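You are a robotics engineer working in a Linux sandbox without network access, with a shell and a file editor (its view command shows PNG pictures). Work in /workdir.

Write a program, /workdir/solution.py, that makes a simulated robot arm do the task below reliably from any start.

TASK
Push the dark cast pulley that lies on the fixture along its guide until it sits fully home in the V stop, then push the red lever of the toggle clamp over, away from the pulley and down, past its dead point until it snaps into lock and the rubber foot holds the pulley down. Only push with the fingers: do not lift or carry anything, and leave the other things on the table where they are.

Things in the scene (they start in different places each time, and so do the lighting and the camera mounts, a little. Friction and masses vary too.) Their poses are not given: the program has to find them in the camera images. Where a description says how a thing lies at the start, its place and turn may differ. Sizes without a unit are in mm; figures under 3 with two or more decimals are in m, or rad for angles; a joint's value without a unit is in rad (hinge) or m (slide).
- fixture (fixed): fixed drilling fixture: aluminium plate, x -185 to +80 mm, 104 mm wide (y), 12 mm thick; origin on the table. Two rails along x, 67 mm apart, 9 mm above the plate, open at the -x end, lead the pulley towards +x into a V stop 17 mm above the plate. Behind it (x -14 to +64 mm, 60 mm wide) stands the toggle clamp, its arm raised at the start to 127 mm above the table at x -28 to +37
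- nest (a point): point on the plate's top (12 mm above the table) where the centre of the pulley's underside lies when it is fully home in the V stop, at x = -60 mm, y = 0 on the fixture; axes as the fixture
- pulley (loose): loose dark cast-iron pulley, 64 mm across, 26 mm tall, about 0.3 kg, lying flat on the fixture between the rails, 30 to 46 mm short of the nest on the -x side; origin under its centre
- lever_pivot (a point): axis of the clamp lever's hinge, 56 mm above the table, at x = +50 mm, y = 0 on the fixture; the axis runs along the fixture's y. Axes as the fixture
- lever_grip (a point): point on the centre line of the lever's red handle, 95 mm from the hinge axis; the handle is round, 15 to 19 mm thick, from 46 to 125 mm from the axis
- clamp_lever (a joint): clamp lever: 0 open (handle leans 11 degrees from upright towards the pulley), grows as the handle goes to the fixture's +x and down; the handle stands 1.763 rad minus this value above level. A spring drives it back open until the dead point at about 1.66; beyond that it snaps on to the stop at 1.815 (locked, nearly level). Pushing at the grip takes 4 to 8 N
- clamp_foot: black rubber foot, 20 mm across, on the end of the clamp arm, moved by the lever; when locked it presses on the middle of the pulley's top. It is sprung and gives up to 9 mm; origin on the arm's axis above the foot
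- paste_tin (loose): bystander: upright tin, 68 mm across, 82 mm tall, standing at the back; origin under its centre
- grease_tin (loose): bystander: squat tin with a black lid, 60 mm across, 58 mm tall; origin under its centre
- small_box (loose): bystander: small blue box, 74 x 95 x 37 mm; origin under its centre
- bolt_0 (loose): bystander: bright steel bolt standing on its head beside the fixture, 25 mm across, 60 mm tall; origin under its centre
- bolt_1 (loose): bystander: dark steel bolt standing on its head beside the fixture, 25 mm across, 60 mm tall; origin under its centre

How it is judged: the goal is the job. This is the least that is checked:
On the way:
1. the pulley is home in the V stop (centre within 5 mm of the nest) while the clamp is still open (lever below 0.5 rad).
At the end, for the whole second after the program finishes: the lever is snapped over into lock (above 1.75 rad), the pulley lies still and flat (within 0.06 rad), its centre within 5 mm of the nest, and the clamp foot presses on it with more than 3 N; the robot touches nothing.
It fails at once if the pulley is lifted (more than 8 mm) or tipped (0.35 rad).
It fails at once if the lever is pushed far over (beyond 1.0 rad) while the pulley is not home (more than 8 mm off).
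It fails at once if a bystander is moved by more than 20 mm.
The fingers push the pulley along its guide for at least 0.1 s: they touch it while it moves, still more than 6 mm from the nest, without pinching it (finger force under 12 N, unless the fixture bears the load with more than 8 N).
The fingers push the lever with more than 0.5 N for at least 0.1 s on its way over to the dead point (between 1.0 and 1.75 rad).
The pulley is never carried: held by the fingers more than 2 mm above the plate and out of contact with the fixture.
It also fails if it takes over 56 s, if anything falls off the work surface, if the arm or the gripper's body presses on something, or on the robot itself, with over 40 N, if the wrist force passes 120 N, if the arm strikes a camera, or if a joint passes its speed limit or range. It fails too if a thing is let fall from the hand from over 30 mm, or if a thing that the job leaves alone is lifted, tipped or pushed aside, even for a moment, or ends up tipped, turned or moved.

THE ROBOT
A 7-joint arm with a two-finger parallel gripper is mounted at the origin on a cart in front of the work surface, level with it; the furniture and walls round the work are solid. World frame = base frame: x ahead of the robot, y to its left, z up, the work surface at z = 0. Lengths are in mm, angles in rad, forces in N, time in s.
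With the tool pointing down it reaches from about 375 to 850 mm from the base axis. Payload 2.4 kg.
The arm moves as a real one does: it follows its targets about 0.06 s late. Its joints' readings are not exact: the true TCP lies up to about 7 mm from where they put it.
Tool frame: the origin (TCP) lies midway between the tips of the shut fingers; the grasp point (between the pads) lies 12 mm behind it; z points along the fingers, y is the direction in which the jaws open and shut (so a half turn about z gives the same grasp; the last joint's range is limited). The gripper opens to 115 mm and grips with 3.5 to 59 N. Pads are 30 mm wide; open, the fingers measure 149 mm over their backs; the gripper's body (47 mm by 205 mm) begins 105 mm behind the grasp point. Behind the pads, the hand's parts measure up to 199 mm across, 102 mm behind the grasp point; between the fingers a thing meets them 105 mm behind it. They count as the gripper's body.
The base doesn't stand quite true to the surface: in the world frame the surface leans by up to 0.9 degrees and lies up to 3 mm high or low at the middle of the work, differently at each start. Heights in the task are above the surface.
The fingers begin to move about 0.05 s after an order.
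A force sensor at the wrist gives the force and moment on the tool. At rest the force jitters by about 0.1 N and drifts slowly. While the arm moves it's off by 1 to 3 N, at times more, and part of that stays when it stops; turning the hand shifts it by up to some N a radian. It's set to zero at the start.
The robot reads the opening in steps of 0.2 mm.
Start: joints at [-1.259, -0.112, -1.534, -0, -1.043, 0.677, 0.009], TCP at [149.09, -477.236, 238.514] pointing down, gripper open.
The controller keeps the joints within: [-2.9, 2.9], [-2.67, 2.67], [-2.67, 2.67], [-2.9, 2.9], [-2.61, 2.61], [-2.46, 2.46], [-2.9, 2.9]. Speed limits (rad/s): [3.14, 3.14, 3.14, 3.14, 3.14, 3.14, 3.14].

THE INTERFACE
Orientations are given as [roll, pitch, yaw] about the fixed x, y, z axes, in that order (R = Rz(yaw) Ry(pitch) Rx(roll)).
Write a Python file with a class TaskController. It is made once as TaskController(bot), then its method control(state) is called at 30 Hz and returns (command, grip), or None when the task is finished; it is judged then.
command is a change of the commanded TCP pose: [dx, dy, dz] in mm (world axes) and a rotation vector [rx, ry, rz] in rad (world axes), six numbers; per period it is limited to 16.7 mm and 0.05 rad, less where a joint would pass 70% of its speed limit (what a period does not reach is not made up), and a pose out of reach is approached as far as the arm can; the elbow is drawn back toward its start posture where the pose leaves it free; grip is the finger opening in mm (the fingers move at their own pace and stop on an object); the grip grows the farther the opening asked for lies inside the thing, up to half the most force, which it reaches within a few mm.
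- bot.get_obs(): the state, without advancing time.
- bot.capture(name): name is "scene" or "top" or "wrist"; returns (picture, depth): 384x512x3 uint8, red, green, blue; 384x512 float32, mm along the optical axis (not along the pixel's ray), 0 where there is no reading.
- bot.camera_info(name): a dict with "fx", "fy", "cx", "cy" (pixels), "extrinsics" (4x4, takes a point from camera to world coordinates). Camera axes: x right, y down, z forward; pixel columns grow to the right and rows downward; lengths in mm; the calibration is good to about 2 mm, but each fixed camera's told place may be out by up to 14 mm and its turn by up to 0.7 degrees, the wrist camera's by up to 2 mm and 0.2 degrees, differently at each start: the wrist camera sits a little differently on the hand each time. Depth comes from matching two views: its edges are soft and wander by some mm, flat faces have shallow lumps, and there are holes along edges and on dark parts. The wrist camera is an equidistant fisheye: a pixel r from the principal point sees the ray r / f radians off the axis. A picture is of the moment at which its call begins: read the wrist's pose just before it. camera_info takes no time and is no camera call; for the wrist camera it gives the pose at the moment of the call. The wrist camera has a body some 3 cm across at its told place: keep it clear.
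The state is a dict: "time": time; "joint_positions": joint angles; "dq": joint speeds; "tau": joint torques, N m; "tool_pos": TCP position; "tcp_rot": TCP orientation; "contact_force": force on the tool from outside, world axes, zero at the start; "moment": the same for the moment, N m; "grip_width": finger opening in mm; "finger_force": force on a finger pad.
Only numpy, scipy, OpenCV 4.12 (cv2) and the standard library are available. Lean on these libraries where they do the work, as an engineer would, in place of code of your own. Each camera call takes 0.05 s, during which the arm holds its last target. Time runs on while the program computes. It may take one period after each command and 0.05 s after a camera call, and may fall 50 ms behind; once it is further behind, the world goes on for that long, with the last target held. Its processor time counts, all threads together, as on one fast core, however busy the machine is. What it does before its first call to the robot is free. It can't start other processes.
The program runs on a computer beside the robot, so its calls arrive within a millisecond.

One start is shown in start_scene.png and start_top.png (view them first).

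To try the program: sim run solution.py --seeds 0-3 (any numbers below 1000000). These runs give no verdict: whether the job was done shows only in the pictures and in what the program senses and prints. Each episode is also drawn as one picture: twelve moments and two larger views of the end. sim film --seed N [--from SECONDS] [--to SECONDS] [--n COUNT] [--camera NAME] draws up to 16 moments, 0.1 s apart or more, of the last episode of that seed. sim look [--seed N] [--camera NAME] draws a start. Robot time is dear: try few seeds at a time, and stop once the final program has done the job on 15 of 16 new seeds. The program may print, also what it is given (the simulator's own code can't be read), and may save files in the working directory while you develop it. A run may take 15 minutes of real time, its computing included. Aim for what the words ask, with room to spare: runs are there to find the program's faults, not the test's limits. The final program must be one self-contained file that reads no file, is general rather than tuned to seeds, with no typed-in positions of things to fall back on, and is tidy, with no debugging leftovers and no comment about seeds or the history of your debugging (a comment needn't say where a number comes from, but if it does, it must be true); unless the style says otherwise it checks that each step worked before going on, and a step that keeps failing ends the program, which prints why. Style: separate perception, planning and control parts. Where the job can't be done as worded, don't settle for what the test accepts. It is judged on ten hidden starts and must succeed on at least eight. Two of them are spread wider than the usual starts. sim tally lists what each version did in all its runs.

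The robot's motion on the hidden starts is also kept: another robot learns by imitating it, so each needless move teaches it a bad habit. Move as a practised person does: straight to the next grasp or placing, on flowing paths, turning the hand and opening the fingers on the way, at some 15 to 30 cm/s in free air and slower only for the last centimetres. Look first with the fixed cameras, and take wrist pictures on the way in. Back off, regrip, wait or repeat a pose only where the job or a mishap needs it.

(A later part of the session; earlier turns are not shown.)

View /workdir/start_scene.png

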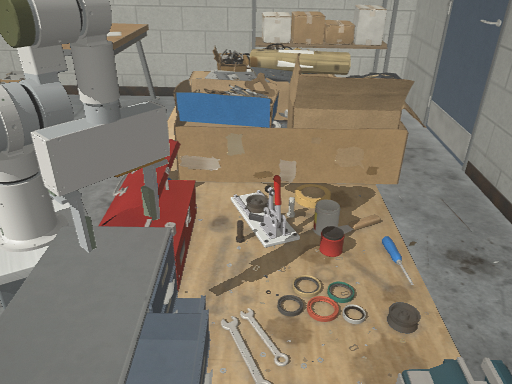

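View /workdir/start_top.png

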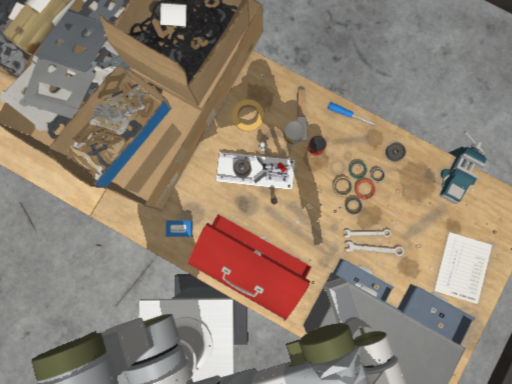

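```bash
cd /workdir; cat > solution.py <<'E'
"""Push a pulley home in a drilling fixture, then lock the toggle clamp on it.

The shut fingers serve as one blunt pusher. The top camera finds the fixture and the
obstacles, a wrist picture on the way in refines the fixture's pose, and each push is
confirmed with another wrist picture. Units: mm, rad, N, s.
"""
from collections import deque, namedtuple
from itertools import product

import cv2
import numpy as np
from scipy.interpolate import BPoly
from scipy.optimize import least_squares
from scipy.spatial.transform import Rotation, Slerp
from scipy.special import expit

X, Y, Z = np.eye(3)

# The fixture and the pulley, in the fixture's frame.
PLATE_X = (-185.0, 80.0)
PLATE_HALF_WIDTH = 52.0
PLATE_TOP = 12.0
RAIL_TOP = 21.0
NEST = np.array([-60.0, 0.0])
PULLEY_RADIUS = 32.0
PULLEY_TOP = 38.0
PIVOT = np.array([50.0, 0.0, 56.0])
HANDLE_SPAN = (46.0, 125.0)
HANDLE_RADIUS = 9.0
LEVER_LEVEL = 1.763         # lever value at which the handle lies level
LEVER_LOCKED = 1.75
OPEN_HANDLE_X = PIVOT[0] + HANDLE_SPAN[1] * np.cos(LEVER_LEVEL)

# The hand, in the tool frame.
FINGER_HALF = (15.0, 17.0)
HAND_PARTS = (              # centre xy, half size xy, distance behind the TCP
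    ((0.0, 0.0), FINGER_HALF, 0.0),           # shut fingers
    ((0.0, 0.0), (24.0, 103.0), 110.0),       # finger slides and body
    ((-77.0, 17.0), (20.0, 20.0), 172.0),     # camera
    ((0.0, 0.0), (60.0, 60.0), 200.0),        # wrist
)


class StepFailed(Exception):
    """A step of the job could not be done; the message says why."""


class Frame(namedtuple("Frame", "origin axes")):
    """A rigid frame given in world coordinates."""

    def to_world(self, points):
        return points @ self.axes.T + self.origin

    def to_local(self, points):
        return (points - self.origin) @ self.axes

    def moved(self, shift, rotation):
        """This frame shifted and turned along its own axes."""
        return Frame(self.to_world(np.asarray(shift)), self.axes @ rotation.as_matrix())


WORLD = Frame(np.zeros(3), np.eye(3))


def about_z(angle):
    return Rotation.from_rotvec(angle * Z)


def depth_in_plate(points):
    """How far fixture-frame points lie inside the plate's outline; negative outside."""
    x, y = points[:, 0], points[:, 1]
    return np.minimum(np.minimum(x - PLATE_X[0], PLATE_X[1] - x), PLATE_HALF_WIDTH - abs(y))


# ---------------------------------------------------------------- perception

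View = namedtuple("View", "points valid picture eye")


class Camera:
    """Turns the pictures of one camera into world points."""

    def __init__(self, bot, name, fisheye=False):
        self.bot, self.name = bot, name
        info = bot.camera_info(name)
        rows, cols = np.indices((384, 512), dtype=np.float32)
        x, y = (cols - info["cx"]) / info["fx"], (rows - info["cy"]) / info["fy"]
        if fisheye:
            angle = np.maximum(np.hypot(x, y), 1e-6)
            stretch = np.tan(angle) / angle
            x, y = x * stretch, y * stretch
        self.rays = np.dstack([x, y, np.ones_like(x)])

    def look(self):
        pose = np.asarray(self.bot.camera_info(self.name)["extrinsics"])
        picture, depth = self.bot.capture(self.name)
        points = cv2.transform(self.rays * depth[..., None], pose[:3])
        return View(points, depth > 0, picture, pose[:3, 3])


def red_pixels(view):
    red, green, blue = cv2.split(view.picture)
    return view.valid & (red > 40) & (red > 1.6 * np.maximum(green, blue))


def level_with_table(frame, points):
    """Lay a frame on the dominant plane near its z = 0; points are given in that frame."""
    points = points[abs(points[:, 2]) < 40]
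    if len(points) < 200:
        raise StepFailed("the table is not in view")
    design = np.c_[points[:, :2], np.ones(len(points))]
    plane = np.median(points[:, 2]) * Z
    for band in (15, 8, 5, 3, 3):
        near = abs(design @ plane - points[:, 2]) < band
        plane = np.linalg.lstsq(design[near], points[near, 2], rcond=None)[0]
    return frame.moved(plane[2] * Z, Rotation.from_rotvec([plane[1], -plane[0], 0]))


def find_fixture(view):
    """Rough fixture frame: a small red thing at handle height with a plate under it."""
    table = level_with_table(WORLD, view.points[::4, ::4][view.valid[::4, ::4]])
    points = table.to_local(view.points)
    raised_red = red_pixels(view) & (points[..., 2] > 100) & (points[..., 2] < 200)
    count, labels, stats, _ = cv2.connectedComponentsWithStats(raised_red.astype(np.uint8))
    sparse = points[::2, ::2][view.valid[::2, ::2]]
    best_score, best = 0.4, None
    for label in range(1, count):
        if stats[label, cv2.CC_STAT_AREA] < 5:
            continue
        blob = points[labels == label]
        if np.ptp(blob[:, :2], axis=0).max() > 60:
            continue
        foot = np.median(blob, axis=0) * (X + Y)
        around = sparse[np.linalg.norm(sparse[:, :2] - foot[:2], axis=1) < 245] - foot
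        on_plate = (around[:, 2] > PLATE_TOP / 2) & (around[:, 2] < PULLEY_TOP + 7)
        on_table = abs(around[:, 2]) < PLATE_TOP / 2
        for yaw in np.radians(np.arange(0, 360, 2)):
            turn = about_z(yaw)
            inside = depth_in_plate(around @ turn.as_matrix() + OPEN_HANDLE_X * X)
            plate, border = inside > 0, (inside <= 0) & (inside > -20)
            if not (plate.any() and border.any()):
                continue
            score = on_plate[plate].mean() + on_table[border].mean() - 1
            if score > best_score:
                best_score = score
                best = table.moved(foot - turn.apply(OPEN_HANDLE_X * X), turn)
    if best is None:
        raise StepFailed("no fixture with a raised red lever is in view")
    return best


def find_obstacles(view, fixture, tcp):
    """Fixture-frame points on all that stands taller than the pulley, without the hand."""
    from_hand = np.linalg.norm(view.points[..., :2] - tcp[:2], axis=-1)
    hand = view.valid & (from_hand < 250) & (view.points[..., 2] > tcp[2] + 50)
    hand = cv2.dilate(hand.astype(np.uint8), np.ones((7, 7), np.uint8)) > 0
    points = fixture.to_local(view.points[view.valid & ~hand & (from_hand > 90)])
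    points = points[(points[:, 2] > PULLEY_TOP + 10) & (np.hypot(*points[:, :2].T) < 450)]
    cells = np.round(points / 8) @ [1e6, 1e3, 1]
    return points[np.unique(cells, return_index=True)[1]]


def refine_fixture(view, guess):
    """Fixture frame from the plate's outline in a close view."""
    world = view.points[::3, ::3][view.valid[::3, ::3]]
    points = guess.to_local(world)
    inside = depth_in_plate(points)
    frame = level_with_table(guess, points[(inside < -15) & (inside > -110)])

    points, eye = frame.to_local(world[inside > -55]), frame.to_local(view.eye)
    points = points[(points[:, 2] > -6) & (points[:, 2] < RAIL_TOP + 3)]
    raised = points[:, 2] > PLATE_TOP / 2
    if raised.sum() < 200:
        raise StepFailed("the fixture's plate is not in view")
    # Soft depth edges smear along the rays, so compare where they cross the plate's top.
    points = eye + (points - eye) * (PLATE_TOP - eye[2]) / (points[:, 2:] - eye[2])

    def inside_at(pose):
        return depth_in_plate((points - [*pose[:2], 0]) @ about_z(pose[2]).as_matrix())

    def misfit(pose, softness):
        return expit(inside_at(pose) / softness) - raised

    pose = np.zeros(3)
    for softness in (8.0, 1.5):
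        pose = least_squares(misfit, pose, args=(softness,), x_scale=(10, 10, 0.1),
                             ftol=1e-4, max_nfev=15).x
    inside = inside_at(pose)
    edge = abs(inside) < 10
    if edge.sum() < 100 or np.mean((inside[edge] > 0) == raised[edge]) < 0.85:
        raise StepFailed("the plate's outline does not match the wrist picture")
    return frame.moved([*pose[:2], 0], about_z(pose[2]))


def find_pulley(view, fixture):
    """Fixture-frame xy of the pulley's centre, from a circle fitted to its raised rim."""
    points = fixture.to_local(view.points[::2, ::2][view.valid[::2, ::2]])
    x, y, z = points.T
    in_guide = (x > PLATE_X[0]) & (x < NEST[0] + PULLEY_RADIUS + 4) & (abs(y) < PULLEY_RADIUS + 6)
    top = points[in_guide & (abs(z - PULLEY_TOP) < 4), :2]
    if len(top) < 50:
        raise StepFailed("no pulley lies in the guide")
    fit = least_squares(lambda c: np.linalg.norm(top - c[:2], axis=1) - c[2],
                        [*np.median(top, axis=0), PULLEY_RADIUS - 3],
                        loss="cauchy", f_scale=2.0, ftol=1e-5)
    if not PULLEY_RADIUS - 7 < fit.x[2] < PULLEY_RADIUS + 1 or np.median(abs(fit.fun)) > 4:
        raise StepFailed("the thing in the guide does not look like the pulley")
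    return fit.x[:2]


def measure_lever(view, fixture):
    """The lever's joint value, from the upper side of its red handle."""
    x, y, z = (fixture.to_local(view.points[red_pixels(view)]) - PIVOT).T
    reach = np.hypot(x, z)
    ridge = (abs(y) < 5) & (z > -15) & (reach > HANDLE_SPAN[0]) & (reach < HANDLE_SPAN[1] - 4)
    if ridge.sum() < 15:
        raise StepFailed("the lever's handle is not under the fingers")
    elevation = np.arctan2(z[ridge], x[ridge]) - np.arcsin(HANDLE_RADIUS / reach[ridge])
    return LEVER_LEVEL - np.median(elevation)


# ------------------------------------------------------------------ planning
# Paths are TCP positions in the fixture's frame, one row per control period.

PERIOD = 1 / 30
ACCELERATION = 700.0
FREE_SPEED = 280.0
LEVER_SPEED = 130.0
PUSH_SPEED = 50.0
SEAT_SPEED = 10.0

CLEARANCE = 30.0            # wanted between the hand and its surroundings
LOOK_HEIGHT = 180.0         # TCP height for the wrist picture on the way in
TIP_GAP = 8.0               # fingertips above the plate while pushing the pulley
RUN_UP = 12.0               # fingers behind the pulley on the way down
OVERTRAVEL = 6.0            # how far beyond the expected seat the fingers feel for it
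PUSH_RADIUS = 102.0         # from the hinge to where the fingertips bear on the handle
RELEASE_HEIGHT = 40.0       # low enough to catch a lever that springs back


def curve(speed, *controls):
    """A Bezier curve as rows of x, y, z and speed limit."""
    points = BPoly(np.array(controls)[:, None], [0, 1])(np.linspace(0, 1, 80))
    return np.c_[points, np.full(len(points), speed)]


def timed(*curves, start_speed=0.0):
    """Sample joined curves once a period, within the speed and acceleration limits."""
    rows = np.vstack(curves)
    rows = rows[np.r_[True, np.linalg.norm(np.diff(rows[:, :3], axis=0), axis=1) > 1e-6]]
    points, speed = rows[:, :3], rows[:, 3]
    chords = np.diff(points, axis=0)
    lengths = np.linalg.norm(chords, axis=1)
    bends = np.linalg.norm(np.diff(chords / lengths[:, None], axis=0), axis=1)
    radii = (lengths[1:] + lengths[:-1]) / 2 / np.maximum(bends, 1e-9)
    speed[1:-1] = np.minimum(speed[1:-1], np.sqrt(ACCELERATION * radii))
    speed[0], speed[-1] = start_speed, 0.0
    gain = 2 * ACCELERATION * np.r_[0, np.cumsum(lengths)]
    squared = np.minimum.accumulate(speed ** 2 - gain) + gain
    squared = np.minimum.accumulate((squared + gain)[::-1])[::-1] - gain
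    speed = np.sqrt(np.maximum(squared, 0))
    times = np.r_[0, np.cumsum(2 * lengths / (speed[1:] + speed[:-1]))]
    ticks = np.arange(PERIOD, times[-1] + PERIOD, PERIOD)
    return np.column_stack([np.interp(ticks, times, axis) for axis in points.T])


def turning(start, end, count):
    """Attitudes that turn smoothly from start to end in count periods."""
    share = np.arange(1, count + 1) / count
    return Slerp([0, 1], Rotation.concatenate([start, end]))(share ** 2 * (3 - 2 * share))


def clearance(obstacles, positions, attitudes):
    """Least distance from the obstacles to the hand over a series of poses."""
    least = np.inf
    for position, attitude in zip(positions, attitudes):
        offsets = obstacles - position
        local = offsets[np.hypot(*offsets[:, :2].T) < 220] @ attitude.as_matrix()
        for centre, half, setback in HAND_PARTS:
            gaps = np.c_[abs(local[:, :2] - centre) - half, local[:, 2] + setback]
            least = np.linalg.norm(np.maximum(gaps, 0), axis=1).min(initial=least)
    return least


def first_clear(options, clearance_of, what):
    """The first option that has the wanted clearance, or else the roomiest one."""
    best_room, best = 5.0, None
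    for option in options:
        room = clearance_of(option)
        if room >= CLEARANCE:
            return option
        if room > best_room:
            best_room, best = room, option
    if best is None:
        raise StepFailed(f"there is no room for the hand {what}")
    return best


def at_pulley(pulley_x, attitude):
    """TCP position at which the fingers touch the back of a pulley centred at pulley_x."""
    corner_drop = abs(attitude.as_matrix()[2, :2]) @ FINGER_HALF
    return np.array([pulley_x - PULLEY_RADIUS - FINGER_HALF[0], 0.0,
                     PLATE_TOP + TIP_GAP + corner_drop])


def at_handle(elevation):
    """TCP position at which the fingertips' front edge holds the handle at an elevation."""
    edge = Rotation.from_rotvec(-elevation * Y).apply([PUSH_RADIUS, 0, HANDLE_RADIUS])
    return PIVOT + edge - FINGER_HALF[0] * X


def plan_attitude(obstacles):
    """One hand attitude for both pushes: pointing down with the camera towards the
    clamp, leaned sideways or turned only as far as the surroundings demand."""
    surroundings = obstacles[depth_in_plate(obstacles) < 0]
    down = Rotation.from_rotvec(np.pi * Y)
    deviations = sorted(product((0, -0.1, 0.1, -0.2, 0.2, -0.3, 0.3), (0, -0.12, 0.12, -0.24, 0.24)),
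                        key=np.linalg.norm)

    def room(attitude):
        stations = [at_pulley(NEST[0] - short, attitude) for short in (0, 46 + RUN_UP)]
        stations += [at_handle(elevation) for elevation in (0.0, 0.6)]
        return clearance(surroundings, stations, [attitude] * len(stations))

    return first_clear((Rotation.from_euler("xz", d) * down for d in deviations),
                       room, "at the fixture")


def plan_approach(start, start_attitude, attitude, obstacles):
    """The lowest clear arc towards the back of the pulley, as far as the wrist picture."""
    goal = at_pulley(NEST[0] - 38 - RUN_UP, attitude)

    def arc(rise, swing):
        height = max(start[2], LOOK_HEIGHT) + rise
        path = timed(curve(FREE_SPEED, start, [*start[:2], height], [goal[0], swing, height], goal))
        path = path[:np.flatnonzero(path[:, 2] > LOOK_HEIGHT)[-1] + 1]
        return path, turning(start_attitude, attitude, len(path))

    def room(option):
        path, attitudes = option
        under_way = np.flatnonzero(np.linalg.norm(path - start, axis=1) > 80)[::-3]
        return clearance(obstacles, path[under_way], attitudes[under_way])

    shapes = product((80, 110, 150, 200), (0, 50, -50))
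    return first_clear((arc(*shape) for shape in shapes), room, "on the way to the fixture")


def feel_for_seat(start, attitude):
    return curve(SEAT_SPEED, start, at_pulley(NEST[0] + OVERTRAVEL, attitude))


def plan_pulley_push(start, velocity, pulley_x, attitude):
    """Swoop down behind the pulley and push it home; returns the descent and the push."""
    touch = at_pulley(pulley_x, attitude)
    corner = touch - RUN_UP * X
    above, rounding = corner + 30 * Z, RUN_UP - 4
    nearly_home = at_pulley(max(NEST[0] - 3, pulley_x), attitude)
    speed = np.linalg.norm(velocity)
    lead = velocity / max(speed, 1.0) * (start - above)[2] / 3
    path = timed(curve(FREE_SPEED, start, start + lead, above + 60 * Z, above),
                 curve(2 * PUSH_SPEED, above, corner + rounding * Z),
                 curve(PUSH_SPEED, corner + rounding * Z, corner, corner + rounding * X),
                 curve(PUSH_SPEED, corner + rounding * X, nearly_home),
                 feel_for_seat(nearly_home, attitude), start_speed=speed)
    return np.split(path, [np.argmax(path[:, 2] < touch[2] + 0.5)])


def plan_lever_push(start):
    """Rise off the pulley, cross the clamp arm and sweep the handle down to level."""
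    off = start - 5 * X + 22 * Z
    upright = at_handle(np.pi / 2)
    before = np.array([OPEN_HANDLE_X - HANDLE_RADIUS - FINGER_HALF[0] - 5, 0, upright[2]])
    sweep = [[*at_handle(elevation), LEVER_SPEED if elevation > 0.15 else PUSH_SPEED]
             for elevation in np.linspace(np.pi / 2, 0, 80)]
    return timed(curve(FREE_SPEED, start, start - 5 * X + 2 * Z, off),
                 curve(FREE_SPEED, off, [off[0], 0, upright[2] - 20],
                       [off[0] + 20, 0, upright[2]], before),
                 curve(PUSH_SPEED, before, before + 10 * X),
                 curve(LEVER_SPEED, before + 10 * X, upright), sweep)


def plan_line(start, end, speed):
    return timed(curve(speed, start, end))


# ------------------------------------------------------------------- control

SHUT = 0.0
ATTEMPTS = 3
SEAT_FORCE = 6.0
CRASH_FORCE = 30.0


class Arm:
    """Follows paths by relative commands, trimming any offset from the measured TCP."""

    def __init__(self, state):
        self.target = np.array(state["tool_pos"], float)
        self.velocity = np.zeros(3)
        self.attitude = Rotation.from_euler("xyz", [np.pi, 0, state["tcp_rot"][2]])
        self.offset = np.zeros(3)
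        self.sent = deque([self.target], maxlen=3)    # the arm is at the oldest of these
        self.forces = deque(maxlen=2)
        self.sense(state)

    def sense(self, state):
        self.position = np.array(state["tool_pos"], float)
        self.forces.append(state["contact_force"])
        self.force = np.mean(self.forces, axis=0)

    def command(self, target, attitude):
        self.velocity = (target - self.target) / PERIOD
        speed = np.linalg.norm(self.velocity)
        if speed > 2 * SEAT_SPEED:
            # Along the path an offset cannot be told from lag, so trim only across it.
            heading = self.velocity / speed
            error = self.position - self.sent[0] - self.offset
            self.offset += 0.08 * (error - (error @ heading) * heading)
        shift = target - self.offset - self.sent[-1]
        turn = (attitude * self.attitude.inv()).as_rotvec()
        self.sent.append(target - self.offset)
        self.target, self.attitude = target, attitude
        return np.r_[shift, turn]

    def follow(self, path, attitudes=None, until=lambda: False):
        """Yield the commands for a world path, ending early once until() holds."""
        for index, target in enumerate(path):
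            if until():
                return
            resistance = -self.force @ (target - self.target)
            if resistance > 0 and np.linalg.norm(self.force) > CRASH_FORCE:
                raise StepFailed(f"the hand is blocked at {self.position.round()}")
            yield self.command(target, self.attitude if attitudes is None else attitudes[index])


class TaskController:
    """Runs the job step by step, one command per call."""

    def __init__(self, bot):
        self.top = Camera(bot, "top")
        self.wrist = Camera(bot, "wrist", fisheye=True)
        self.arm = Arm(bot.get_obs())
        self.fixture = None         # the fixture's frame, as last seen
        self.attitude = None        # the hand's working attitude in that frame
        self.commands = self.job()

    def control(self, state):
        self.arm.sense(state)
        try:
            return next(self.commands), SHUT
        except StopIteration:
            return None
        except StepFailed as failure:
            print(f"Stopped: {failure}")
            return None

    def job(self):
        yield from self.approach()
        miss = yield from self.seat_pulley()
        lever = yield from self.lock_lever()
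        print(f"Done: pulley {miss:.1f} mm from the nest, lever locked at {lever:.2f} rad")

    def approach(self):
        self.fixture, obstacles = self.perceive(self.survey)
        self.attitude = plan_attitude(obstacles)
        axes = Rotation.from_matrix(self.fixture.axes)
        path, attitudes = plan_approach(self.here(), axes.inv() * self.arm.attitude,
                                        self.attitude, obstacles)
        yield from self.move(path, attitudes=axes * attitudes)

    def seat_pulley(self):
        """Push until the V stop is felt, harder each time the pulley is seen to be short."""
        self.fixture, pulley = self.perceive(self.inspect_guide)
        velocity = self.arm.velocity @ self.fixture.axes
        descent, push = plan_pulley_push(self.here(), velocity, pulley[0], self.attitude)
        yield from self.move(descent)
        unloaded = self.arm.force
        for attempt in range(1, ATTEMPTS + 1):
            yield from self.move(push, until=self.resisted(X, attempt * SEAT_FORCE, unloaded))
            self.fixture, pulley = self.perceive(self.inspect_guide)
            miss = np.linalg.norm(pulley - NEST)
            if miss < 3.0:
                return miss
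            push = timed(feel_for_seat(self.here(), self.attitude))
        yield from self.move(plan_line(self.here(), self.here() - RUN_UP * X, PUSH_SPEED))
        raise StepFailed(f"the pulley sticks {miss:.1f} mm from the nest")

    def lock_lever(self):
        """Sweep the lever over and let go, pressing deeper each time it does not stay."""
        unloaded = self.arm.force
        push = plan_lever_push(self.here())
        for attempt in range(1, ATTEMPTS + 1):
            yield from self.move(push, until=self.resisted(-Z, 0.7 * CRASH_FORCE, unloaded))
            yield from self.move(plan_line(self.here(), self.here() + RELEASE_HEIGHT * Z, FREE_SPEED))
            lever = self.perceive(lambda: measure_lever(self.wrist.look(), self.fixture))
            if lever > LEVER_LOCKED:
                return lever
            push = plan_line(self.here(), at_handle(-0.035 * attempt), PUSH_SPEED)
        raise StepFailed(f"the lever does not lock; it stands at {lever:.2f} rad")

    def survey(self):
        view = self.top.look()
        fixture = find_fixture(view)
        return fixture, find_obstacles(view, fixture, self.arm.position)

    def inspect_guide(self):
        view = self.wrist.look()
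        fixture = refine_fixture(view, self.fixture)
        return fixture, find_pulley(view, fixture)

    @staticmethod
    def perceive(observe):
        """Make an observation, with a fresh picture if it fails."""
        for _ in range(ATTEMPTS - 1):
            try:
                return observe()
            except StepFailed:
                continue
        return observe()

    def here(self):
        return self.fixture.to_local(self.arm.target)

    def move(self, path, **options):
        return self.arm.follow(self.fixture.to_world(path), **options)

    def resisted(self, direction, limit, unloaded):
        """A test of whether a push along a fixture direction meets more than limit."""
        return lambda: (unloaded - self.arm.force) @ self.fixture.axes @ direction > limit
E
cat > devtail.py <<'E'

import pickle
_T=TaskController
class TaskController(_T):
    def __init__(s,bot):
        super().__init__(bot);s.bot=bot;s.log=[]
    def inspect_guide(s):
        f,p=super().inspect_guide()
        print('t %.2f'%s.log[-1][0]['time'],'shift',s.fixture.to_local(f.origin).round(1),Rotation.from_matrix(s.fixture.axes.T@f.axes).as_rotvec().round(3),'pulley',p.round(1),'tcp',f.to_local(s.arm.position).round(1))
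        return f,p
    def control(s,st):
        r=super().control(st)
        s.log.append((st,s.arm.target,s.arm.offset.copy()))
        if r is None:
            tag=int(s.fixture.origin[0]*10);print('tag',tag,'att',(s.attitude*Rotation.from_rotvec(np.pi*Y)).as_euler('xyz').round(2))
            pickle.dump((s.log,tuple(s.fixture),[(s.bot.camera_info(n),*s.bot.capture(n)) for n in ('wrist','scene','top')]),open('data/r_%d.pkl'%tag,'wb'))
        return r
E
cat > lg.py <<'E'
from u import *;import sys,glob,os
f=sorted(glob.glob('data/r_*'),key=os.path.getmtime)[-1] if sys.argv[1]=='-' else f'data/r_{sys.argv[1]}.pkl'
log,(o,A),pics=pickle.load(open(f,'rb'));np.set_printoptions(precision=1)
for k,(st,t,off) in enumerate(log):
    if k%(int(sys.argv[2]) if st['time']>3.2 else 4)==0:print('%.2f'%st['time'],(t-o)@A,(st['tool_pos']-o)@A,'v%.0f'%(np.linalg.norm(st['tool_pos']-log[k-1][0]['tool_pos'])/(st['time']-log[k-1][0]['time'])),'F',st['contact_force']@A,off,'%.1f'%st['finger_force'])
E
cat solution.py devtail.py > dev.py; sim run dev.py --seeds 2; python3 lg.py - 1
```

```text
seed 2: ran (11.22 s, 0.08 s of it while the program computed)
  peaks (forces smoothed over 0.04 s; joint_speed as a share of its limit): {'wrist_N': 7.84, 'joint_speed': 0.4}
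  printed:
    t 2.03 shift [  1.7  -9.3 -11.9] [-0.009 -0.01   0.014] pulley [-95.8   1.3] tcp [-67.7 -28.8 206.6]
    t 4.82 shift [-12.    0.3   0.9] [-0.    -0.001 -0.001] pulley [-49.2   0.2] tcp [-93.4  -0.9  20.4]
    t 6.03 shift [13.4 -0.1  0. ] [ 0.     0.    -0.001] pulley [-62.3  -0. ] tcp [-115.3   -0.4   21. ]
    Done: pulley 2.3 mm from the nest, lever locked at 1.84 rad
    tag 4939 att [ 0. -0.  0.]
seed 2 drawn, picture: /workdir/pics/film_16_2.png
1 run
0.00 [ 326.  -202.5  236.2] [ 326.1 -202.5  235.1] v-32 F [0. 0. 0.] [0. 0. 0.] 0.0
0.27 [ 323.9 -201.6  244.5] [ 325.8 -202.8  235.4] v24 F [ 0.2  0.2 -2.2] [ 0.   0.1 -0. ] 0.0
0.40 [ 309.3 -195.3  259. ] [ 325.3 -198.9  250.8] v159 F [ 1.9 -1.1 -1.1] [ 0.  -0.5  0.4] 0.0
0.53 [ 280.6 -182.8  271.3] [ 306.7 -190.1  266.6] v228 F [ 1.2 -0.2  0. ] [ 0.2 -1.7  1.6] 0.0
0.67 [ 247.  -168.2  278.5] [ 274.2 -176.9  276.9] v286 F [-1.2 -0.5 -0.1] [ 0.5 -2.5  2.6] 0.0
0.80 [ 213.  -153.3  282. ] [ 240.1 -162.6  282.2] v280 F [ 0.5 -0.4  1.4] [ 0.9 -3.2  3.4] 0.0
0.93 [ 178.8 -138.4  282.6] [ 206.3 -148.3  284.1] v276 F [ 1.2 -0.1 -0.1] [ 1.2 -3.6  4. ] 0.0
1.07 [ 144.6 -123.4  280.9] [ 172.1 -134.8  284.1] v278 F [1.2 0.2 0.1] [ 1.4 -3.9  4.3] 0.0
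1.20 [ 110.6 -108.5  276.9] [ 137.8 -121.2  283.1] v277 F [ 1.3 -1.  -0.2] [ 1.4 -3.8  5.1] 0.0
1.33 [ 76.9 -93.8 270.7] [ 104.  -107.2  277.3] v277 F [ 1.4  0.7 -1.9] [ 1.3 -3.5  5.5] 0.0
1.47 [ 43.6 -79.2 262.3] [ 70.9 -92.8 269.9] v277 F [ 0.2 -0.  -1.6] [ 1.  -3.1  5.7] 0.0
1.60 [ 10.9 -64.9 251.2] [ 38.3 -77.6 260.5] v279 F [-0.2 -0.6 -0.5] [ 0.9 -2.9  5.6] 0.0
1.73 [-20.8 -50.9 237.4] [  6.3 -63.1 248.5] v279 F [ 1.2 -0.1 -0.6] [ 0.8 -2.8  5.4] 0.0
1.87 [-51.2 -37.6 220.4] [-24.9 -49.  233.9] v279 F [ 1.1  0.2 -0.1] [ 0.6 -2.9  5. ] 0.0
2.00 [-79.7 -25.  199.8] [-54.8 -35.6 216. ] v281 F [ 0.7 -2.  -0.5] [ 0.4 -3.2  4.6] 0.0
2.18 [-105.5  -14.5  175.1] [-85.6 -25.8 189.4] v101 F [ 0.5 -4.7 -2.7] [-0.2 -3.2  4. ] 0.0
2.32 [-127.2   -7.6  145.6] [-110.6   -8.4  173.1] v315 F [-2.   1.5  0.1] [ 0.4 -3.8  4. ] 0.0
2.45 [-143.8   -3.3  112.5] [-129.9   -3.4  142.5] v277 F [ 0.9 -0.4  0.2] [ 1.  -4.3  4.1] 0.0
2.58 [-153.5   -1.2   78.6] [-145.1   -0.   107.8] v295 F [ 0.3 -0.4  0.3] [ 1.7 -4.8  4.1] 0.0
2.72 [-156.1   -0.7   54.6] [-152.8   -2.2   72.4] v236 F [ 0.1 -1.2 -2.6] [ 1.5 -5.2  4.1] 0.0
2.85 [-156.2   -0.6   40.4] [-154.7   -1.3   52.4] v108 F [ 0.8 -1.  -1.4] [ 0.9 -5.4  4.1] 0.0
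2.98 [-156.2   -0.6   28. ] [-156.     1.8   41.8] v85 F [0.9 0.3 0.1] [ 1.1 -5.8  4.1] 0.0
3.12 [-154.6   -0.6   21.6] [-155.9   -1.1   29.7] v86 F [ 0.6 -0.7 -1.2] [ 1.2 -6.2  4.2] 0.0
3.22 [-150.3   -0.6   19.3] [-155.8   -0.8   25.6] v35 F [ 1.5  0.3 -0.5] [ 0.9 -6.4  4.7] 0.0
3.25 [-148.7   -0.6   19.1] [-155.9   -0.4   24.7] v29 F [ 0.5  0.1 -0.3] [ 1.  -6.4  5. ] 0.0
3.28 [-147.    -0.6   19.1] [-155.4   -0.6   23.8] v30 F [-0.1  0.1 -0.7] [ 1.  -6.4  5.3] 0.0
3.32 [-145.3   -0.6   19.1] [-154.1   -0.9   23.1] v48 F [ 0.3 -0.1 -0.1] [ 0.9 -6.4  5.6] 0.0
3.35 [-143.7   -0.6   19.1] [-152.    -1.    22.3] v65 F [0.9 0.3 0.2] [ 0.9 -6.4  5.8] 0.0
3.38 [-142.    -0.6   19.1] [-149.9   -0.9   21.6] v67 F [ 1.  -0.1 -0. ] [ 0.9 -6.4  5.9] 0.0
3.42 [-140.3   -0.6   19.1] [-147.8   -0.9   20.8] v67 F [ 1.  -0.1 -0.3] [ 0.9 -6.4  6. ] 0.0
3.45 [-138.7   -0.6   19.1] [-145.8   -1.1   20.1] v64 F [ 0.6 -0.9 -0.4] [ 0.9 -6.4  6.1] 0.0
3.48 [-137.    -0.6   19.1] [-143.9   -1.1   19.4] v62 F [ 0.9 -0.6 -0.3] [ 0.8 -6.3  6.1] 0.0
3.52 [-135.3   -0.6   19.1] [-142.1   -1.    19. ] v54 F [-0.9 -0.1  0.8] [ 0.8 -6.3  6.1] 0.8
3.55 [-133.7   -0.6   19.1] [-140.1   -0.9   18.9] v61 F [ 0.5 -0.2 -0.5] [ 0.8 -6.3  6.1] 0.0
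3.58 [-132.    -0.6   19.1] [-138.3   -0.7   19. ] v56 F [ 0.2 -0.4 -0.4] [ 0.8 -6.3  6.1] 0.2
3.62 [-130.3   -0.6   19.1] [-136.4   -0.2   19.4] v59 F [ 1.5 -0.3 -0.6] [ 0.8 -6.3  6.1] 0.1
3.65 [-128.7   -0.6   19.1] [-134.7    0.3   19.8] v54 F [ 0.8  0.1 -0.8] [ 0.9 -6.4  6.1] 0.2
3.68 [-127.    -0.6   19.1] [-133.     0.6   20.3] v55 F [ 1.4  0.1 -0.1] [ 0.9 -6.4  6.2] 0.2
3.72 [-125.3   -0.6   19.1] [-131.2    0.7   20.7] v53 F [ 0.9 -0.1 -0.3] [ 1.  -6.5  6.3] 0.2
3.75 [-123.7   -0.6   19.1] [-129.5    0.6   20.9] v54 F [ 0.6 -0.7 -0. ] [ 1.1 -6.5  6.5] 0.2
3.78 [-122.    -0.6   19.1] [-127.7    0.4   21. ] v53 F [ 0.3 -1.  -0.2] [ 1.1 -6.6  6.6] 0.2
3.82 [-120.3   -0.6   19.1] [-126.     0.2   21. ] v53 F [ 0.4 -0.7  0. ] [ 1.2 -6.6  6.7] 0.2
3.85 [-118.7   -0.5   19.1] [-124.2   -0.    20.9] v52 F [ 0.4 -0.7  0.8] [ 1.2 -6.6  6.8] 0.2
3.88 [-117.    -0.5   19.1] [-122.6   -0.1   20.9] v51 F [ 0.2 -0.7  0.5] [ 1.2 -6.6  7. ] 0.2
3.92 [-115.3   -0.5   19.1] [-120.9   -0.1   20.9] v50 F [ 0.1 -0.6  0.5] [ 1.3 -6.6  7.1] 0.2
3.95 [-113.7   -0.5   19.1] [-119.2   -0.1   20.9] v50 F [ 0.  -0.1  0.4] [ 1.3 -6.7  7.2] 0.2
3.98 [-112.2   -0.5   19.1] [-117.5   -0.2   20.8] v51 F [-0.3 -0.1 -0.1] [ 1.3 -6.7  7.3] 0.2
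4.02 [-111.4   -0.5   19.1] [-115.8   -0.2   20.6] v51 F [ 0.3 -0.2 -0.4] [ 1.3 -6.7  7.4] 0.2
4.05 [-111.    -0.5   19.1] [-114.1   -0.4   20.5] v51 F [ 0.4  0.8 -0.3] [ 1.3 -6.7  7.4] 0.2
4.08 [-110.7   -0.5   19.1] [-112.6   -0.5   20.4] v47 F [ 1.2  0.2 -0. ] [ 1.3 -6.7  7.4] 0.2
4.12 [-110.4   -0.5   19.1] [-111.5   -0.6   20.2] v34 F [ 1.8 -0.3  0.2] [ 1.3 -6.7  7.4] 0.1
4.15 [-110.    -0.5   19.1] [-111.1   -0.7   20.1] v12 F [ 1.3 -0.5 -0. ] [ 1.3 -6.7  7.4] 0.2
4.18 [-109.7   -0.5   19.1] [-111.1   -0.7   20.1] v1 F [ 1.1 -0.5 -0.1] [ 1.3 -6.7  7.4] 0.0
4.22 [-109.4   -0.5   19.1] [-111.1   -0.8   20.1] v3 F [ 0.5 -0.5 -0.2] [ 1.3 -6.7  7.4] 0.0
4.25 [-109.    -0.5   19.1] [-111.    -0.8   20.1] v5 F [ 0.2 -0.4 -0.4] [ 1.3 -6.7  7.4] 0.2
4.28 [-108.7   -0.5   19.1] [-110.6   -0.7   20.1] v10 F [ 0.3 -0.  -0.2] [ 1.3 -6.7  7.4] 0.2
4.32 [-108.4   -0.5   19.1] [-110.3   -0.7   20.1] v9 F [ 0.3 -0.2 -0.2] [ 1.3 -6.7  7.4] 0.2
4.35 [-108.    -0.5   19.1] [-110.    -0.8   20.1] v9 F [ 0.4 -0.2 -0.6] [ 1.3 -6.7  7.4] 0.2
4.38 [-107.7   -0.5   19.1] [-109.8   -0.8   20.1] v8 F [ 0.3 -0.1 -0.3] [ 1.3 -6.7  7.4] 0.2
4.42 [-107.4   -0.5   19.1] [-109.4   -0.8   20.1] v10 F [ 0.4 -0.1 -0.3] [ 1.3 -6.7  7.4] 0.2
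4.45 [-107.    -0.5   19.1] [-109.1   -0.8   20.1] v10 F [-0.1 -0.3 -0.3] [ 1.3 -6.7  7.4] 0.2
4.48 [-106.7   -0.5   19.1] [-108.7   -0.8   20.1] v11 F [ 0.2 -0.4 -0.3] [ 1.3 -6.7  7.4] 0.2
4.52 [-106.4   -0.5   19.1] [-108.4   -0.8   20.1] v10 F [ 0.4 -0.5 -0.1] [ 1.3 -6.7  7.4] 0.2
4.55 [-106.    -0.5   19.1] [-108.    -0.8   20.1] v11 F [ 0.2 -0.3 -0.4] [ 1.3 -6.7  7.4] 0.2
4.58 [-105.7   -0.5   19.1] [-107.7   -0.8   20.1] v10 F [ 0.2 -0.4 -0.2] [ 1.3 -6.7  7.4] 0.2
4.62 [-105.4   -0.5   19.1] [-107.4   -0.9   20.1] v8 F [-0.3 -0.3 -0.3] [ 1.3 -6.7  7.4] 0.3
4.65 [-105.    -0.5   19.1] [-107.1   -1.    20.1] v9 F [-0.1 -0.3 -0.1] [ 1.3 -6.7  7.4] 0.5
4.68 [-104.7   -0.5   19.1] [-107.    -1.    20.1] v4 F [-1.  -0.6 -0.4] [ 1.3 -6.7  7.4] 0.7
4.72 [-104.4   -0.5   19.1] [-107.    -1.    20.1] v1 F [-2.2 -0.6 -0.3] [ 1.3 -6.7  7.4] 1.5
4.75 [-104.    -0.5   19.1] [-107.    -1.    20.2] v1 F [-2.9 -0.9 -0.4] [ 1.3 -6.7  7.4] 1.8
4.78 [-103.7   -0.5   19.1] [-106.9   -1.    20.2] v2 F [-3.9 -1.  -0.3] [ 1.3 -6.7  7.4] 2.2
4.82 [-103.4   -0.5   19.1] [-106.9   -1.    20.2] v1 F [-4.7 -1.1 -0.2] [ 1.3 -6.7  7.4] 2.6
4.85 [-103.6   -0.5   19.1] [-106.9   -1.    20.3] v1 F [-5.5 -1.2 -0.2] [ 1.3 -6.7  7.4] 3.0
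4.93 [-103.9   -0.5   19.2] [-106.8   -1.    20.4] v1 F [-6.3 -1.3  0.2] [ 1.3 -6.7  7.4] 3.5
4.97 [-104.2   -0.5   19.2] [-106.9   -1.    20.4] v0 F [-6.  -1.3  0.1] [ 1.3 -6.7  7.4] 3.4
5.00 [-104.6   -0.5   19.2] [-106.9   -1.    20.4] v1 F [-5.9 -1.3 -0.1] [ 1.3 -6.7  7.4] 3.2
5.03 [-104.9   -0.4   19.2] [-106.9   -1.    20.3] v0 F [-6.  -1.5 -0.1] [ 1.3 -6.7  7.4] 3.4
5.07 [-105.2   -0.4   19.3] [-106.9   -1.    20.4] v1 F [-6.  -1.4 -0. ] [ 1.3 -6.7  7.4] 3.4
5.10 [-105.6   -0.4   19.3] [-106.9   -1.    20.4] v0 F [-6.  -1.2 -0.1] [ 1.3 -6.7  7.4] 3.3
5.13 [-105.9   -0.4   19.3] [-106.9   -1.    20.4] v0 F [-5.9 -1.3 -0.1] [ 1.3 -6.7  7.4] 3.3
5.17 [-106.2   -0.4   19.3] [-106.9   -0.9   20.4] v1 F [-6.  -1.2 -0.1] [ 1.3 -6.7  7.4] 3.4
5.20 [-106.6   -0.4   19.4] [-106.9   -0.9   20.4] v0 F [-6.1 -1.3 -0.1] [ 1.3 -6.7  7.4] 3.4
5.23 [-106.9   -0.4   19.4] [-106.9   -0.9   20.4] v0 F [-5.9 -1.3 -0. ] [ 1.3 -6.7  7.4] 3.3
5.27 [-107.2   -0.4   19.4] [-106.9   -0.9   20.4] v1 F [-6.  -1.2  0. ] [ 1.3 -6.7  7.4] 3.3
5.30 [-107.5   -0.3   19.4] [-106.9   -0.9   20.4] v0 F [-6.  -1.4  0. ] [ 1.3 -6.7  7.4] 3.4
5.33 [-107.9   -0.3   19.5] [-106.9   -0.9   20.4] v0 F [-5.3 -1.1 -0.2] [ 1.3 -6.7  7.4] 3.0
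5.37 [-108.2   -0.3   19.5] [-106.9   -0.9   20.3] v1 F [-4.4 -1.1 -0.3] [ 1.3 -6.7  7.4] 2.6
5.40 [-108.5   -0.3   19.5] [-106.9   -0.9   20.3] v1 F [-3.8 -0.9 -0.3] [ 1.3 -6.7  7.4] 2.3
5.43 [-108.9   -0.3   19.5] [-106.9   -0.9   20.3] v1 F [-3.2 -0.8 -0.4] [ 1.3 -6.7  7.4] 1.9
5.47 [-109.2   -0.3   19.6] [-106.9   -0.9   20.3] v1 F [-2.1 -0.4 -0.6] [ 1.3 -6.7  7.4] 1.5
5.50 [-109.5   -0.3   19.6] [-107.    -0.9   20.3] v1 F [-0.6 -0.3 -0.9] [ 1.3 -6.7  7.4] 0.8
5.53 [-109.9   -0.2   19.6] [-107.1   -1.    20.3] v5 F [ 0.5 -0.3 -0.4] [ 1.3 -6.7  7.4] 0.2
5.57 [-110.2   -0.2   19.6] [-107.3   -1.3   20.3] v10 F [ 1.3 -0.8 -0.2] [ 1.3 -6.7  7.4] 0.0
5.60 [-110.5   -0.2   19.6] [-107.9   -1.3   20.4] v18 F [ 0.8 -1.  -0.4] [ 1.3 -6.7  7.4] 0.0
5.63 [-110.9   -0.2   19.7] [-108.7   -1.1   20.6] v26 F [ 1.  -0.5 -0.5] [ 1.3 -6.7  7.4] 0.0
5.67 [-111.2   -0.2   19.7] [-109.5   -0.8   21. ] v29 F [ 0.9 -0.2 -0.7] [ 1.3 -6.7  7.4] 0.0
5.70 [-111.5   -0.2   19.7] [-110.3   -0.3   21.5] v30 F [ 0.8 -0.3  0. ] [ 1.3 -6.7  7.4] 0.0
5.73 [-111.9   -0.2   19.7] [-111.     0.3   21.8] v29 F [1.  0.5 0.1] [ 1.3 -6.7  7.4] 0.0
5.77 [-112.2   -0.1   19.8] [-111.6    0.4   21.9] v20 F [1.2 0.2 0.3] [ 1.3 -6.7  7.4] 0.0
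5.80 [-112.5   -0.1   19.8] [-112.2    0.3   21.7] v18 F [ 1.  -0.3 -0.1] [ 1.3 -6.7  7.4] 0.0
5.83 [-112.9   -0.1   19.8] [-112.7    0.3   21.5] v18 F [ 0.8 -0.4 -0.1] [ 1.3 -6.7  7.4] 0.0
5.87 [-113.2   -0.1   19.8] [-113.2    0.2   21.3] v16 F [ 1.5  0.1 -0.3] [ 1.3 -6.7  7.4] 0.0
5.90 [-113.5   -0.1   19.9] [-113.6   -0.1   21.2] v14 F [ 0.9 -0.4 -0.3] [ 1.3 -6.7  7.4] 0.0
5.93 [-113.9   -0.1   19.9] [-113.9   -0.3   21.1] v11 F [ 1.4 -0.6 -0.4] [ 1.3 -6.7  7.4] 0.0
5.97 [-114.2   -0.1   19.9] [-114.2   -0.3   21. ] v10 F [ 1.  -0.7 -0.3] [ 1.3 -6.7  7.4] 0.0
6.00 [-114.4   -0.1   19.9] [-114.6   -0.3   21. ] v10 F [ 1.  -0.4 -0.4] [ 1.3 -6.7  7.4] 0.0
6.03 [-114.4   -0.1   19.9] [-114.9   -0.4   21. ] v11 F [ 0.8 -0.7 -0.1] [ 1.3 -6.7  7.4] 0.0
6.07 [-114.8   -0.1   20.1] [-115.3   -0.4   21. ] v11 F [ 0.9 -0.6 -0.2] [ 1.3 -6.7  7.4] 0.0
6.15 [-115.7   -0.1   20.8] [-115.7   -0.5   21. ] v5 F [ 0.6 -0.5 -0.4] [ 1.3 -6.7  7.4] 0.0
6.18 [-116.8   -0.1   22.4] [-115.6   -0.5   21. ] v3 F [ 0.9 -0.5 -0.4] [ 1.3 -6.6  7.4] 0.0
6.22 [-117.8   -0.1   24.9] [-115.7   -0.7   21.1] v6 F [ 1.4 -0.1 -0.7] [ 1.3 -6.6  7.4] 0.0
6.25 [-118.6   -0.1   28.3] [-116.2   -0.8   21.5] v21 F [ 2.  -0.1 -0.9] [ 1.2 -6.5  7.4] 0.0
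6.28 [-119.1   -0.1   32.6] [-117.4   -1.    22.4] v44 F [ 1.4  0.1 -1.2] [ 1.2 -6.5  7.4] 0.0
6.32 [-119.4   -0.1   37.6] [-118.6   -1.5   23.8] v59 F [ 0.5  0.1 -1.2] [ 1.1 -6.3  7.4] 0.0
6.35 [-119.4   -0.    43.5] [-119.4   -2.4   26.1] v77 F [-0.6 -0.8 -1.9] [ 1.  -6.2  7.4] 0.0
6.38 [-119.4   -0.    50.1] [-119.6   -3.5   29.7] v112 F [ 0.5 -1.2 -3.1] [ 0.8 -6.   7.4] 0.0
6.42 [-119.2   -0.    57.5] [-119.7   -3.9   34.8] v155 F [ 1.  -1.3 -2.5] [ 0.6 -5.9  7.4] 0.0
6.45 [-118.9   -0.    65.6] [-119.7   -3.3   41.5] v201 F [ 0.5 -0.3 -1.3] [ 0.4 -5.7  7.4] 0.0
6.48 [-118.4   -0.    74.6] [-119.9   -2.1   49.4] v240 F [ 0.1 -0.4 -0.7] [ 0.3 -5.6  7.4] 0.0
6.52 [-117.5   -0.    83.8] [-120.3   -0.8   58.2] v265 F [ 1.2  0.9 -1.2] [ 0.4 -5.6  7.4] 0.0
6.55 [-116.2   -0.    93.1] [-120.8    0.1   67.5] v283 F [ 0.2  1.1 -1.5] [ 0.5 -5.4  7.4] 0.0
6.58 [-114.4   -0.   102.2] [-121.     0.5   77.4] v297 F [ 0.5  0.9 -1.5] [ 0.6 -5.3  7.5] 0.0
6.62 [-112.1   -0.   110.6] [-120.9    0.8   87.6] v305 F [ 1.5  0.2 -1.4] [ 0.9 -5.1  7.5] 0.0
6.65 [-109.4   -0.   118. ] [-120.     1.3   97.8] v307 F [ 1.  -0.3 -1.6] [ 1.1 -4.8  7.7] 0.0
6.68 [-106.2   -0.   124.4] [-118.2    2.   107.5] v300 F [-0.2 -0.7 -0.9] [ 1.4 -4.6  7.9] 0.0
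6.72 [-102.5   -0.   130. ] [-115.6    2.6  116.6] v281 F [-1.6  0.4 -0.6] [ 1.8 -4.4  8.1] 0.0
6.75 [-98.4  -0.  134.9] [-112.1    3.1  124.4] v257 F [-1.1  0.7  1.2] [ 2.2 -4.3  8.4] 0.0
6.78 [-93.8  -0.  139.2] [-108.     3.3  130.8] v229 F [-0.5  0.5  0.7] [ 2.5 -4.2  8.7] 0.0
6.82 [-88.6  -0.  143. ] [-103.2    2.9  135.7] v205 F [-1.1  1.1  1.7] [ 2.8 -4.1  8.9] 0.0
6.85 [-82.6  -0.  146.4] [-98.1   2.  139.4] v192 F [-0.1  0.4  1.1] [ 3.  -4.1  9.1] 0.0
6.88 [-75.6  -0.  149.4] [-92.5   0.9 142.2] v191 F [0.1 0.4 1.2] [ 3.  -4.1  9.3] 0.0
6.92 [-67.7  -0.  151.9] [-86.4  -0.1 144.7] v198 F [ 0.5 -0.5  1.1] [ 3.  -4.   9.3] 0.0
6.95 [-58.8  -0.  154. ] [-79.7  -0.8 147. ] v213 F [-0.3 -0.4  0. ] [ 3.  -4.   9.3] 0.0
6.98 [-49.8  -0.  155.5] [-72.3  -1.1 149.3] v233 F [-0.   0.3  0.4] [ 2.9 -4.   9.2] 0.0
7.02 [-41.6  -0.  156.4] [-64.1  -1.  151.5] v255 F [-0.7 -0.1 -0.4] [ 2.8 -3.9  9.2] 0.0
7.05 [-34.   -0.  157.1] [-55.1  -0.7 153.6] v279 F [-0.4 -0.8  0. ] [ 2.8 -3.9  9.1] 0.0
7.08 [-27.3  -0.  157.5] [-45.7  -0.3 155.4] v289 F [ 0.9 -0.6  0.8] [ 2.8 -3.9  9.1] 0.0
7.12 [-21.3  -0.  157.7] [-36.6   0.1 156.7] v275 F [0.8 0.8 0.7] [ 2.8 -3.9  9.1] 0.0
7.15 [-16.1  -0.  157.9] [-28.5   0.4 157.5] v242 F [1.7 1.  0.8] [ 2.8 -3.9  9.1] 0.0
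7.18 [-11.6  -0.  157.9] [-21.8   0.5 158.1] v204 F [2. 0. 0.] [ 2.9 -4.   9.2] 0.0
7.22 [ -8.  -0. 158.] [-15.9   0.6 158.5] v175 F [ 1.3 -0.2 -0.4] [ 2.9 -4.   9.2] 0.0
7.25 [ -5.2  -0.  158. ] [-10.8   0.8 158.7] v154 F [ 2.2 -0.5  0.3] [ 3.  -4.   9.3] 0.0
7.28 [ -2.9  -0.  158. ] [ -6.5   1.  159. ] v131 F [ 2.4 -0.2  0.7] [ 3.  -4.1  9.4] 0.0
7.32 [ -1.2  -0.  158. ] [ -3.    1.2 159.1] v102 F [ 2.7 -0.9 -0.4] [ 3.1 -4.1  9.4] 0.0
7.35 [  0.5   0.  158. ] [ -0.6   1.2 159.2] v74 F [ 1.6 -1.  -0.5] [ 3.2 -4.2  9.5] 0.0
7.38 [  2.1   0.  158. ] [  1.2   1.2 159.2] v54 F [ 1.3 -0.4 -0.2] [ 3.2 -4.2  9.6] 0.0
7.42 [  3.8  -0.  158. ] [  2.5   1.1 159. ] v40 F [ 1.2  0.2 -0.2] [ 3.3 -4.2  9.7] 0.0
7.45 [  5.5   0.  158. ] [  3.6   0.7 158.8] v34 F [ 0.4 -0.3  1. ] [ 3.3 -4.3  9.7] 1.4
7.48 [  7.1  -0.  158. ] [  4.1   0.7 158.6] v16 F [-3.1  0.   1.7] [ 3.4 -4.3  9.8] 1.5
7.52 [  9.2   0.  158. ] [  5.3   0.6 158.5] v37 F [-2.4  0.4  1.6] [ 3.4 -4.3  9.8] 1.4
7.55 [ 12.   0. 158.] [  6.8   0.4 158.5] v44 F [-2.6  0.4  2.6] [ 3.4 -4.3  9.8] 1.5
7.58 [ 15.6  -0.  158. ] [  8.7   0.3 158.3] v57 F [-2.1  0.6  2.8] [ 3.4 -4.3  9.8] 1.5
7.62 [ 19.9  -0.  158. ] [ 10.7   0.  158.1] v61 F [-2.3  0.6  2.7] [ 3.4 -4.3  9.8] 1.5
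7.65 [ 24.   0. 158.] [ 13.3  -0.2 157.8] v79 F [-2.8  0.4  2.2] [ 3.4 -4.3  9.8] 1.5
7.68 [ 27.6  -0.  158.1] [ 16.9  -0.3 157.7] v109 F [-2.7  0.9  2.4] [ 3.4 -4.3  9.8] 1.5
7.72 [ 31.6  -0.  158.3] [ 21.6  -0.4 157.6] v139 F [-2.2  0.4  1.4] [ 3.4 -4.3  9.8] 1.4
7.75 [ 36.   -0.  158.4] [ 26.5  -0.5 157.7] v149 F [-1.1  0.4  1.3] [ 3.3 -4.3  9.7] 1.4
7.78 [ 40.3   0.  158.3] [ 30.9  -0.5 157.8] v132 F [-0.7 -0.4  1.5] [ 3.3 -4.3  9.7] 1.4
7.82 [ 44.6   0.  157.9] [ 34.8  -0.5 157.8] v115 F [-1.7  0.2  1.9] [ 3.3 -4.2  9.7] 1.5
7.85 [ 48.9  -0.  157.4] [ 38.8  -0.6 157.7] v121 F [-1.5  1.   0.3] [ 3.3 -4.2  9.7] 1.6
7.88 [ 53.2  -0.  156.8] [ 43.2  -0.7 157.6] v134 F [-1.5  2.1 -0.9] [ 3.2 -4.2  9.7] 1.6
7.92 [ 57.5  -0.  155.9] [ 47.8  -1.  157.3] v138 F [-2.   2.1 -0.9] [ 3.2 -4.1  9.7] 1.6
7.95 [ 61.7  -0.  154.9] [ 52.2  -1.5 157. ] v134 F [-1.8  1.2 -1.1] [ 3.1 -4.1  9.7] 1.7
7.98 [ 65.8  -0.  153.6] [ 56.4  -1.7 156.3] v127 F [-2.8  1.4  0.3] [ 2.9 -4.   9.7] 1.8
8.02 [ 69.9  -0.  152.3] [ 60.5  -1.7 155.3] v126 F [-3.1  2.2  0.9] [ 2.8 -4.   9.8] 1.9
8.05 [ 74.   -0.  150.7] [ 64.7  -1.7 154. ] v131 F [-3.4  1.8  1.6] [ 2.7 -3.9  9.8] 2.0
8.08 [ 77.9  -0.  149. ] [ 68.8  -1.7 152.7] v131 F [-3.3  1.5  1.7] [ 2.6 -3.9  9.8] 2.1
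8.12 [ 81.8  -0.  147.1] [ 72.9  -1.7 151.1] v130 F [-3.6  1.8  2.4] [ 2.5 -3.8  9.8] 2.2
8.15 [ 85.6  -0.  145. ] [ 76.8  -1.6 149.4] v128 F [-2.8  1.6  2.1] [ 2.4 -3.8  9.8] 2.4
8.18 [ 89.4  -0.  142.8] [ 80.6  -1.6 147.7] v126 F [-3.3  0.7  2. ] [ 2.3 -3.7  9.9] 2.5
8.22 [ 93.   -0.  140.4] [ 84.3  -1.6 145.8] v123 F [-3.9 -0.3  0.9] [ 2.3 -3.7  9.9] 2.6
8.25 [ 96.5  -0.  137.9] [ 87.8  -1.5 143.9] v121 F [-5.5 -0.9  0.6] [ 2.2 -3.6  9.9] 2.8
8.28 [ 99.9  -0.  135.2] [ 91.2  -1.5 141.8] v121 F [-5.4 -1.5  0.6] [ 2.1 -3.6  9.9] 2.9
8.32 [103.2  -0.  132.4] [ 94.6  -1.4 139.4] v123 F [-6.1 -1.3  1. ] [ 2.  -3.5  9.9] 3.1
8.35 [106.4  -0.  129.4] [ 98.   -1.4 136.9] v127 F [-6.4 -1.7  1.6] [ 1.9 -3.5 10. ] 3.3
8.38 [109.4  -0.  126.3] [101.3  -1.4 134.2] v128 F [-6.4 -1.3  2. ] [ 1.8 -3.4 10. ] 3.4
8.42 [112.3  -0.  123.1] [104.5  -1.4 131.3] v128 F [-6.1 -0.8  2.2] [ 1.7 -3.4 10. ] 3.5
8.45 [115.1  -0.  119.8] [107.6  -1.4 128.4] v128 F [-6.  -0.6  2.3] [ 1.6 -3.4 10. ] 3.5
8.48 [117.7  -0.  116.3] [110.5  -1.4 125.3] v128 F [-6.1 -1.   2.9] [ 1.5 -3.3 10. ] 3.6
8.52 [120.2  -0.  112.8] [113.4  -1.4 122. ] v129 F [-5.6 -1.9  3.3] [ 1.4 -3.3 10. ] 3.5
8.55 [122.5  -0.  109.1] [116.2  -1.4 118.7] v131 F [-6.5 -1.9  2.7] [ 1.4 -3.2 10. ] 3.4
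8.58 [124.7  -0.  105.4] [118.8  -1.3 115.2] v132 F [-5.4 -1.7  2.1] [ 1.3 -3.2 10.1] 3.3
8.62 [126.7  -0.  101.5] [121.3  -1.3 111.5] v132 F [-4.8 -2.3  2. ] [ 1.2 -3.2 10.1] 3.1
8.65 [128.5  -0.   97.6] [123.7  -1.3 107.8] v133 F [-4.8 -1.9  2.8] [ 1.1 -3.2 10.1] 2.8
8.68 [130.2  -0.   93.6] [126.   -1.2 103.9] v135 F [-4.8 -2.2  2.4] [ 1.  -3.1 10.1] 2.5
8.72 [131.7  -0.   89.6] [128.1  -1.1 100. ] v135 F [-3.8 -1.9  1.4] [ 0.9 -3.1 10.1] 2.1
8.75 [133.   -0.   85.7] [130.3  -0.9  95.9] v137 F [-3.  -1.4  1.3] [ 0.8 -3.2 10.1] 1.9
8.78 [133.9  -0.   82.6] [132.1  -0.7  91.9] v134 F [-2.2 -2.3  2.2] [ 0.7 -3.2 10.2] 1.8
8.82 [134.5  -0.   80.2] [134.   -0.2  87.8] v136 F [-0.9 -1.7  2. ] [ 0.7 -3.3 10.2] 1.5
8.85 [134.9  -0.   78.4] [135.6   0.2  83.7] v132 F [-0.3 -2.1  1.6] [ 0.6 -3.5 10.2] 1.2
8.88 [135.3  -0.   76.8] [136.8   0.4  79.9] v119 F [ 0.3 -1.4 -0.3] [ 0.5 -3.6 10.3] 0.7
8.92 [135.6  -0.   75.1] [137.5   0.5  76.8] v95 F [ 1.  -1.1 -1.3] [ 0.5 -3.8 10.3] 0.3
8.95 [135.9  -0.   73.5] [137.9   0.7  74.7] v65 F [ 1.4 -1.1 -1.8] [ 0.4 -3.9 10.3] 0.0
8.98 [136.2  -0.   71.8] [138.    1.4  73.4] v44 F [ 1.1 -0.5 -0.6] [ 0.4 -4.1 10.3] 0.0
9.02 [136.4  -0.   70.2] [138.1   2.1  72.5] v35 F [ 1.3 -0.7 -0.1] [ 0.5 -4.3 10.4] 0.0
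9.05 [136.6  -0.   68.5] [138.2   2.8  71.6] v35 F [1.  0.1 0.3] [ 0.6 -4.5 10.4] 0.0
9.08 [136.8  -0.   67. ] [138.3   3.2  70.4] v37 F [ 0.9  0.2 -0. ] [ 0.7 -4.8 10.4] 0.0
9.12 [136.9  -0.   66.1] [138.4   3.   68.9] v46 F [1.1 0.1 0.3] [ 0.8 -5.  10.4] 0.0
9.15 [137.   -0.   65.3] [138.3   2.5  67.1] v56 F [ 1.5  0.6 -0.6] [ 0.9 -5.2 10.4] 0.0
9.18 [137.  -0.  65.] [138.1   1.8  65.3] v59 F [ 0.7  0.2 -1.2] [ 0.9 -5.2 10.4] 0.0
9.22 [137.   -0.   65.4] [137.8   0.9  63.8] v54 F [ 0.6 -0.1 -1.7] [ 0.9 -5.2 10.4] 0.0
9.25 [137.   -0.   66.6] [137.7   0.1  62.8] v37 F [ 0.4 -0.6 -1.3] [ 0.9 -5.2 10.4] 0.0
9.28 [137.   -0.   68.5] [137.7  -0.2  62.4] v14 F [ 0.9 -0.4 -1.3] [ 0.8 -5.3 10.4] 0.0
9.32 [137.   -0.   71.2] [137.8   0.1  62.7] v11 F [ 1.  -0.7 -0.7] [ 0.8 -5.3 10.4] 0.0
9.35 [137.   -0.   74.7] [137.9   0.7  63.3] v27 F [0.5 0.1 0.4] [ 0.8 -5.4 10.4] 0.0
9.38 [137.  -0.  79.] [137.9   1.1  63.7] v17 F [ 1.2  0.2 -0.2] [ 0.8 -5.5 10.4] 0.0
9.42 [137.   -0.   84.1] [137.6   0.3  64.3] v32 F [ 1.   0.7 -1.7] [ 0.8 -5.5 10.4] 0.0
9.45 [137.   -0.   89.4] [137.2  -1.9  66.3] v90 F [ 0.6 -0.2 -2.5] [ 0.7 -5.4 10.4] 0.0
9.48 [137.   -0.   93.9] [136.9  -3.7  70.3] v133 F [ 0.6 -2.1 -3.2] [ 0.5 -5.3 10.4] 0.0
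9.52 [137.   -0.   97.7] [136.9  -3.7  76.2] v177 F [ 1.6 -1.6 -2.7] [ 0.3 -5.1 10.4] 0.0
9.55 [137.   -0.  100.7] [137.1  -1.7  83.3] v221 F [ 0.  -0.3 -1.5] [ 0.2 -5.1 10.4] 0.0
9.58 [137.   -0.  102.9] [137.8   1.2  90.6] v236 F [ 0.9  0.8 -0.1] [ 0.2 -5.2 10.4] 0.0
9.62 [137.   -0.  104.3] [138.5   4.   96.9] v205 F [1.7 0.6 1.1] [ 0.4 -5.5 10.4] 0.0
9.65 [137.   -0.  104.8] [138.9   5.5 101.4] v145 F [1.6 2.1 2.3] [ 0.4 -5.5 10.4] 0.0
9.68 [137.  -0. 105.] [138.9   5.5 104.1] v80 F [1.2 1.2 1.2] [ 0.4 -5.5 10.4] 0.0
9.72 [137.  -0. 105.] [138.5   4.3 105.1] v47 F [0.8 0.4 1.3] [ 0.4 -5.5 10.4] 0.0
```

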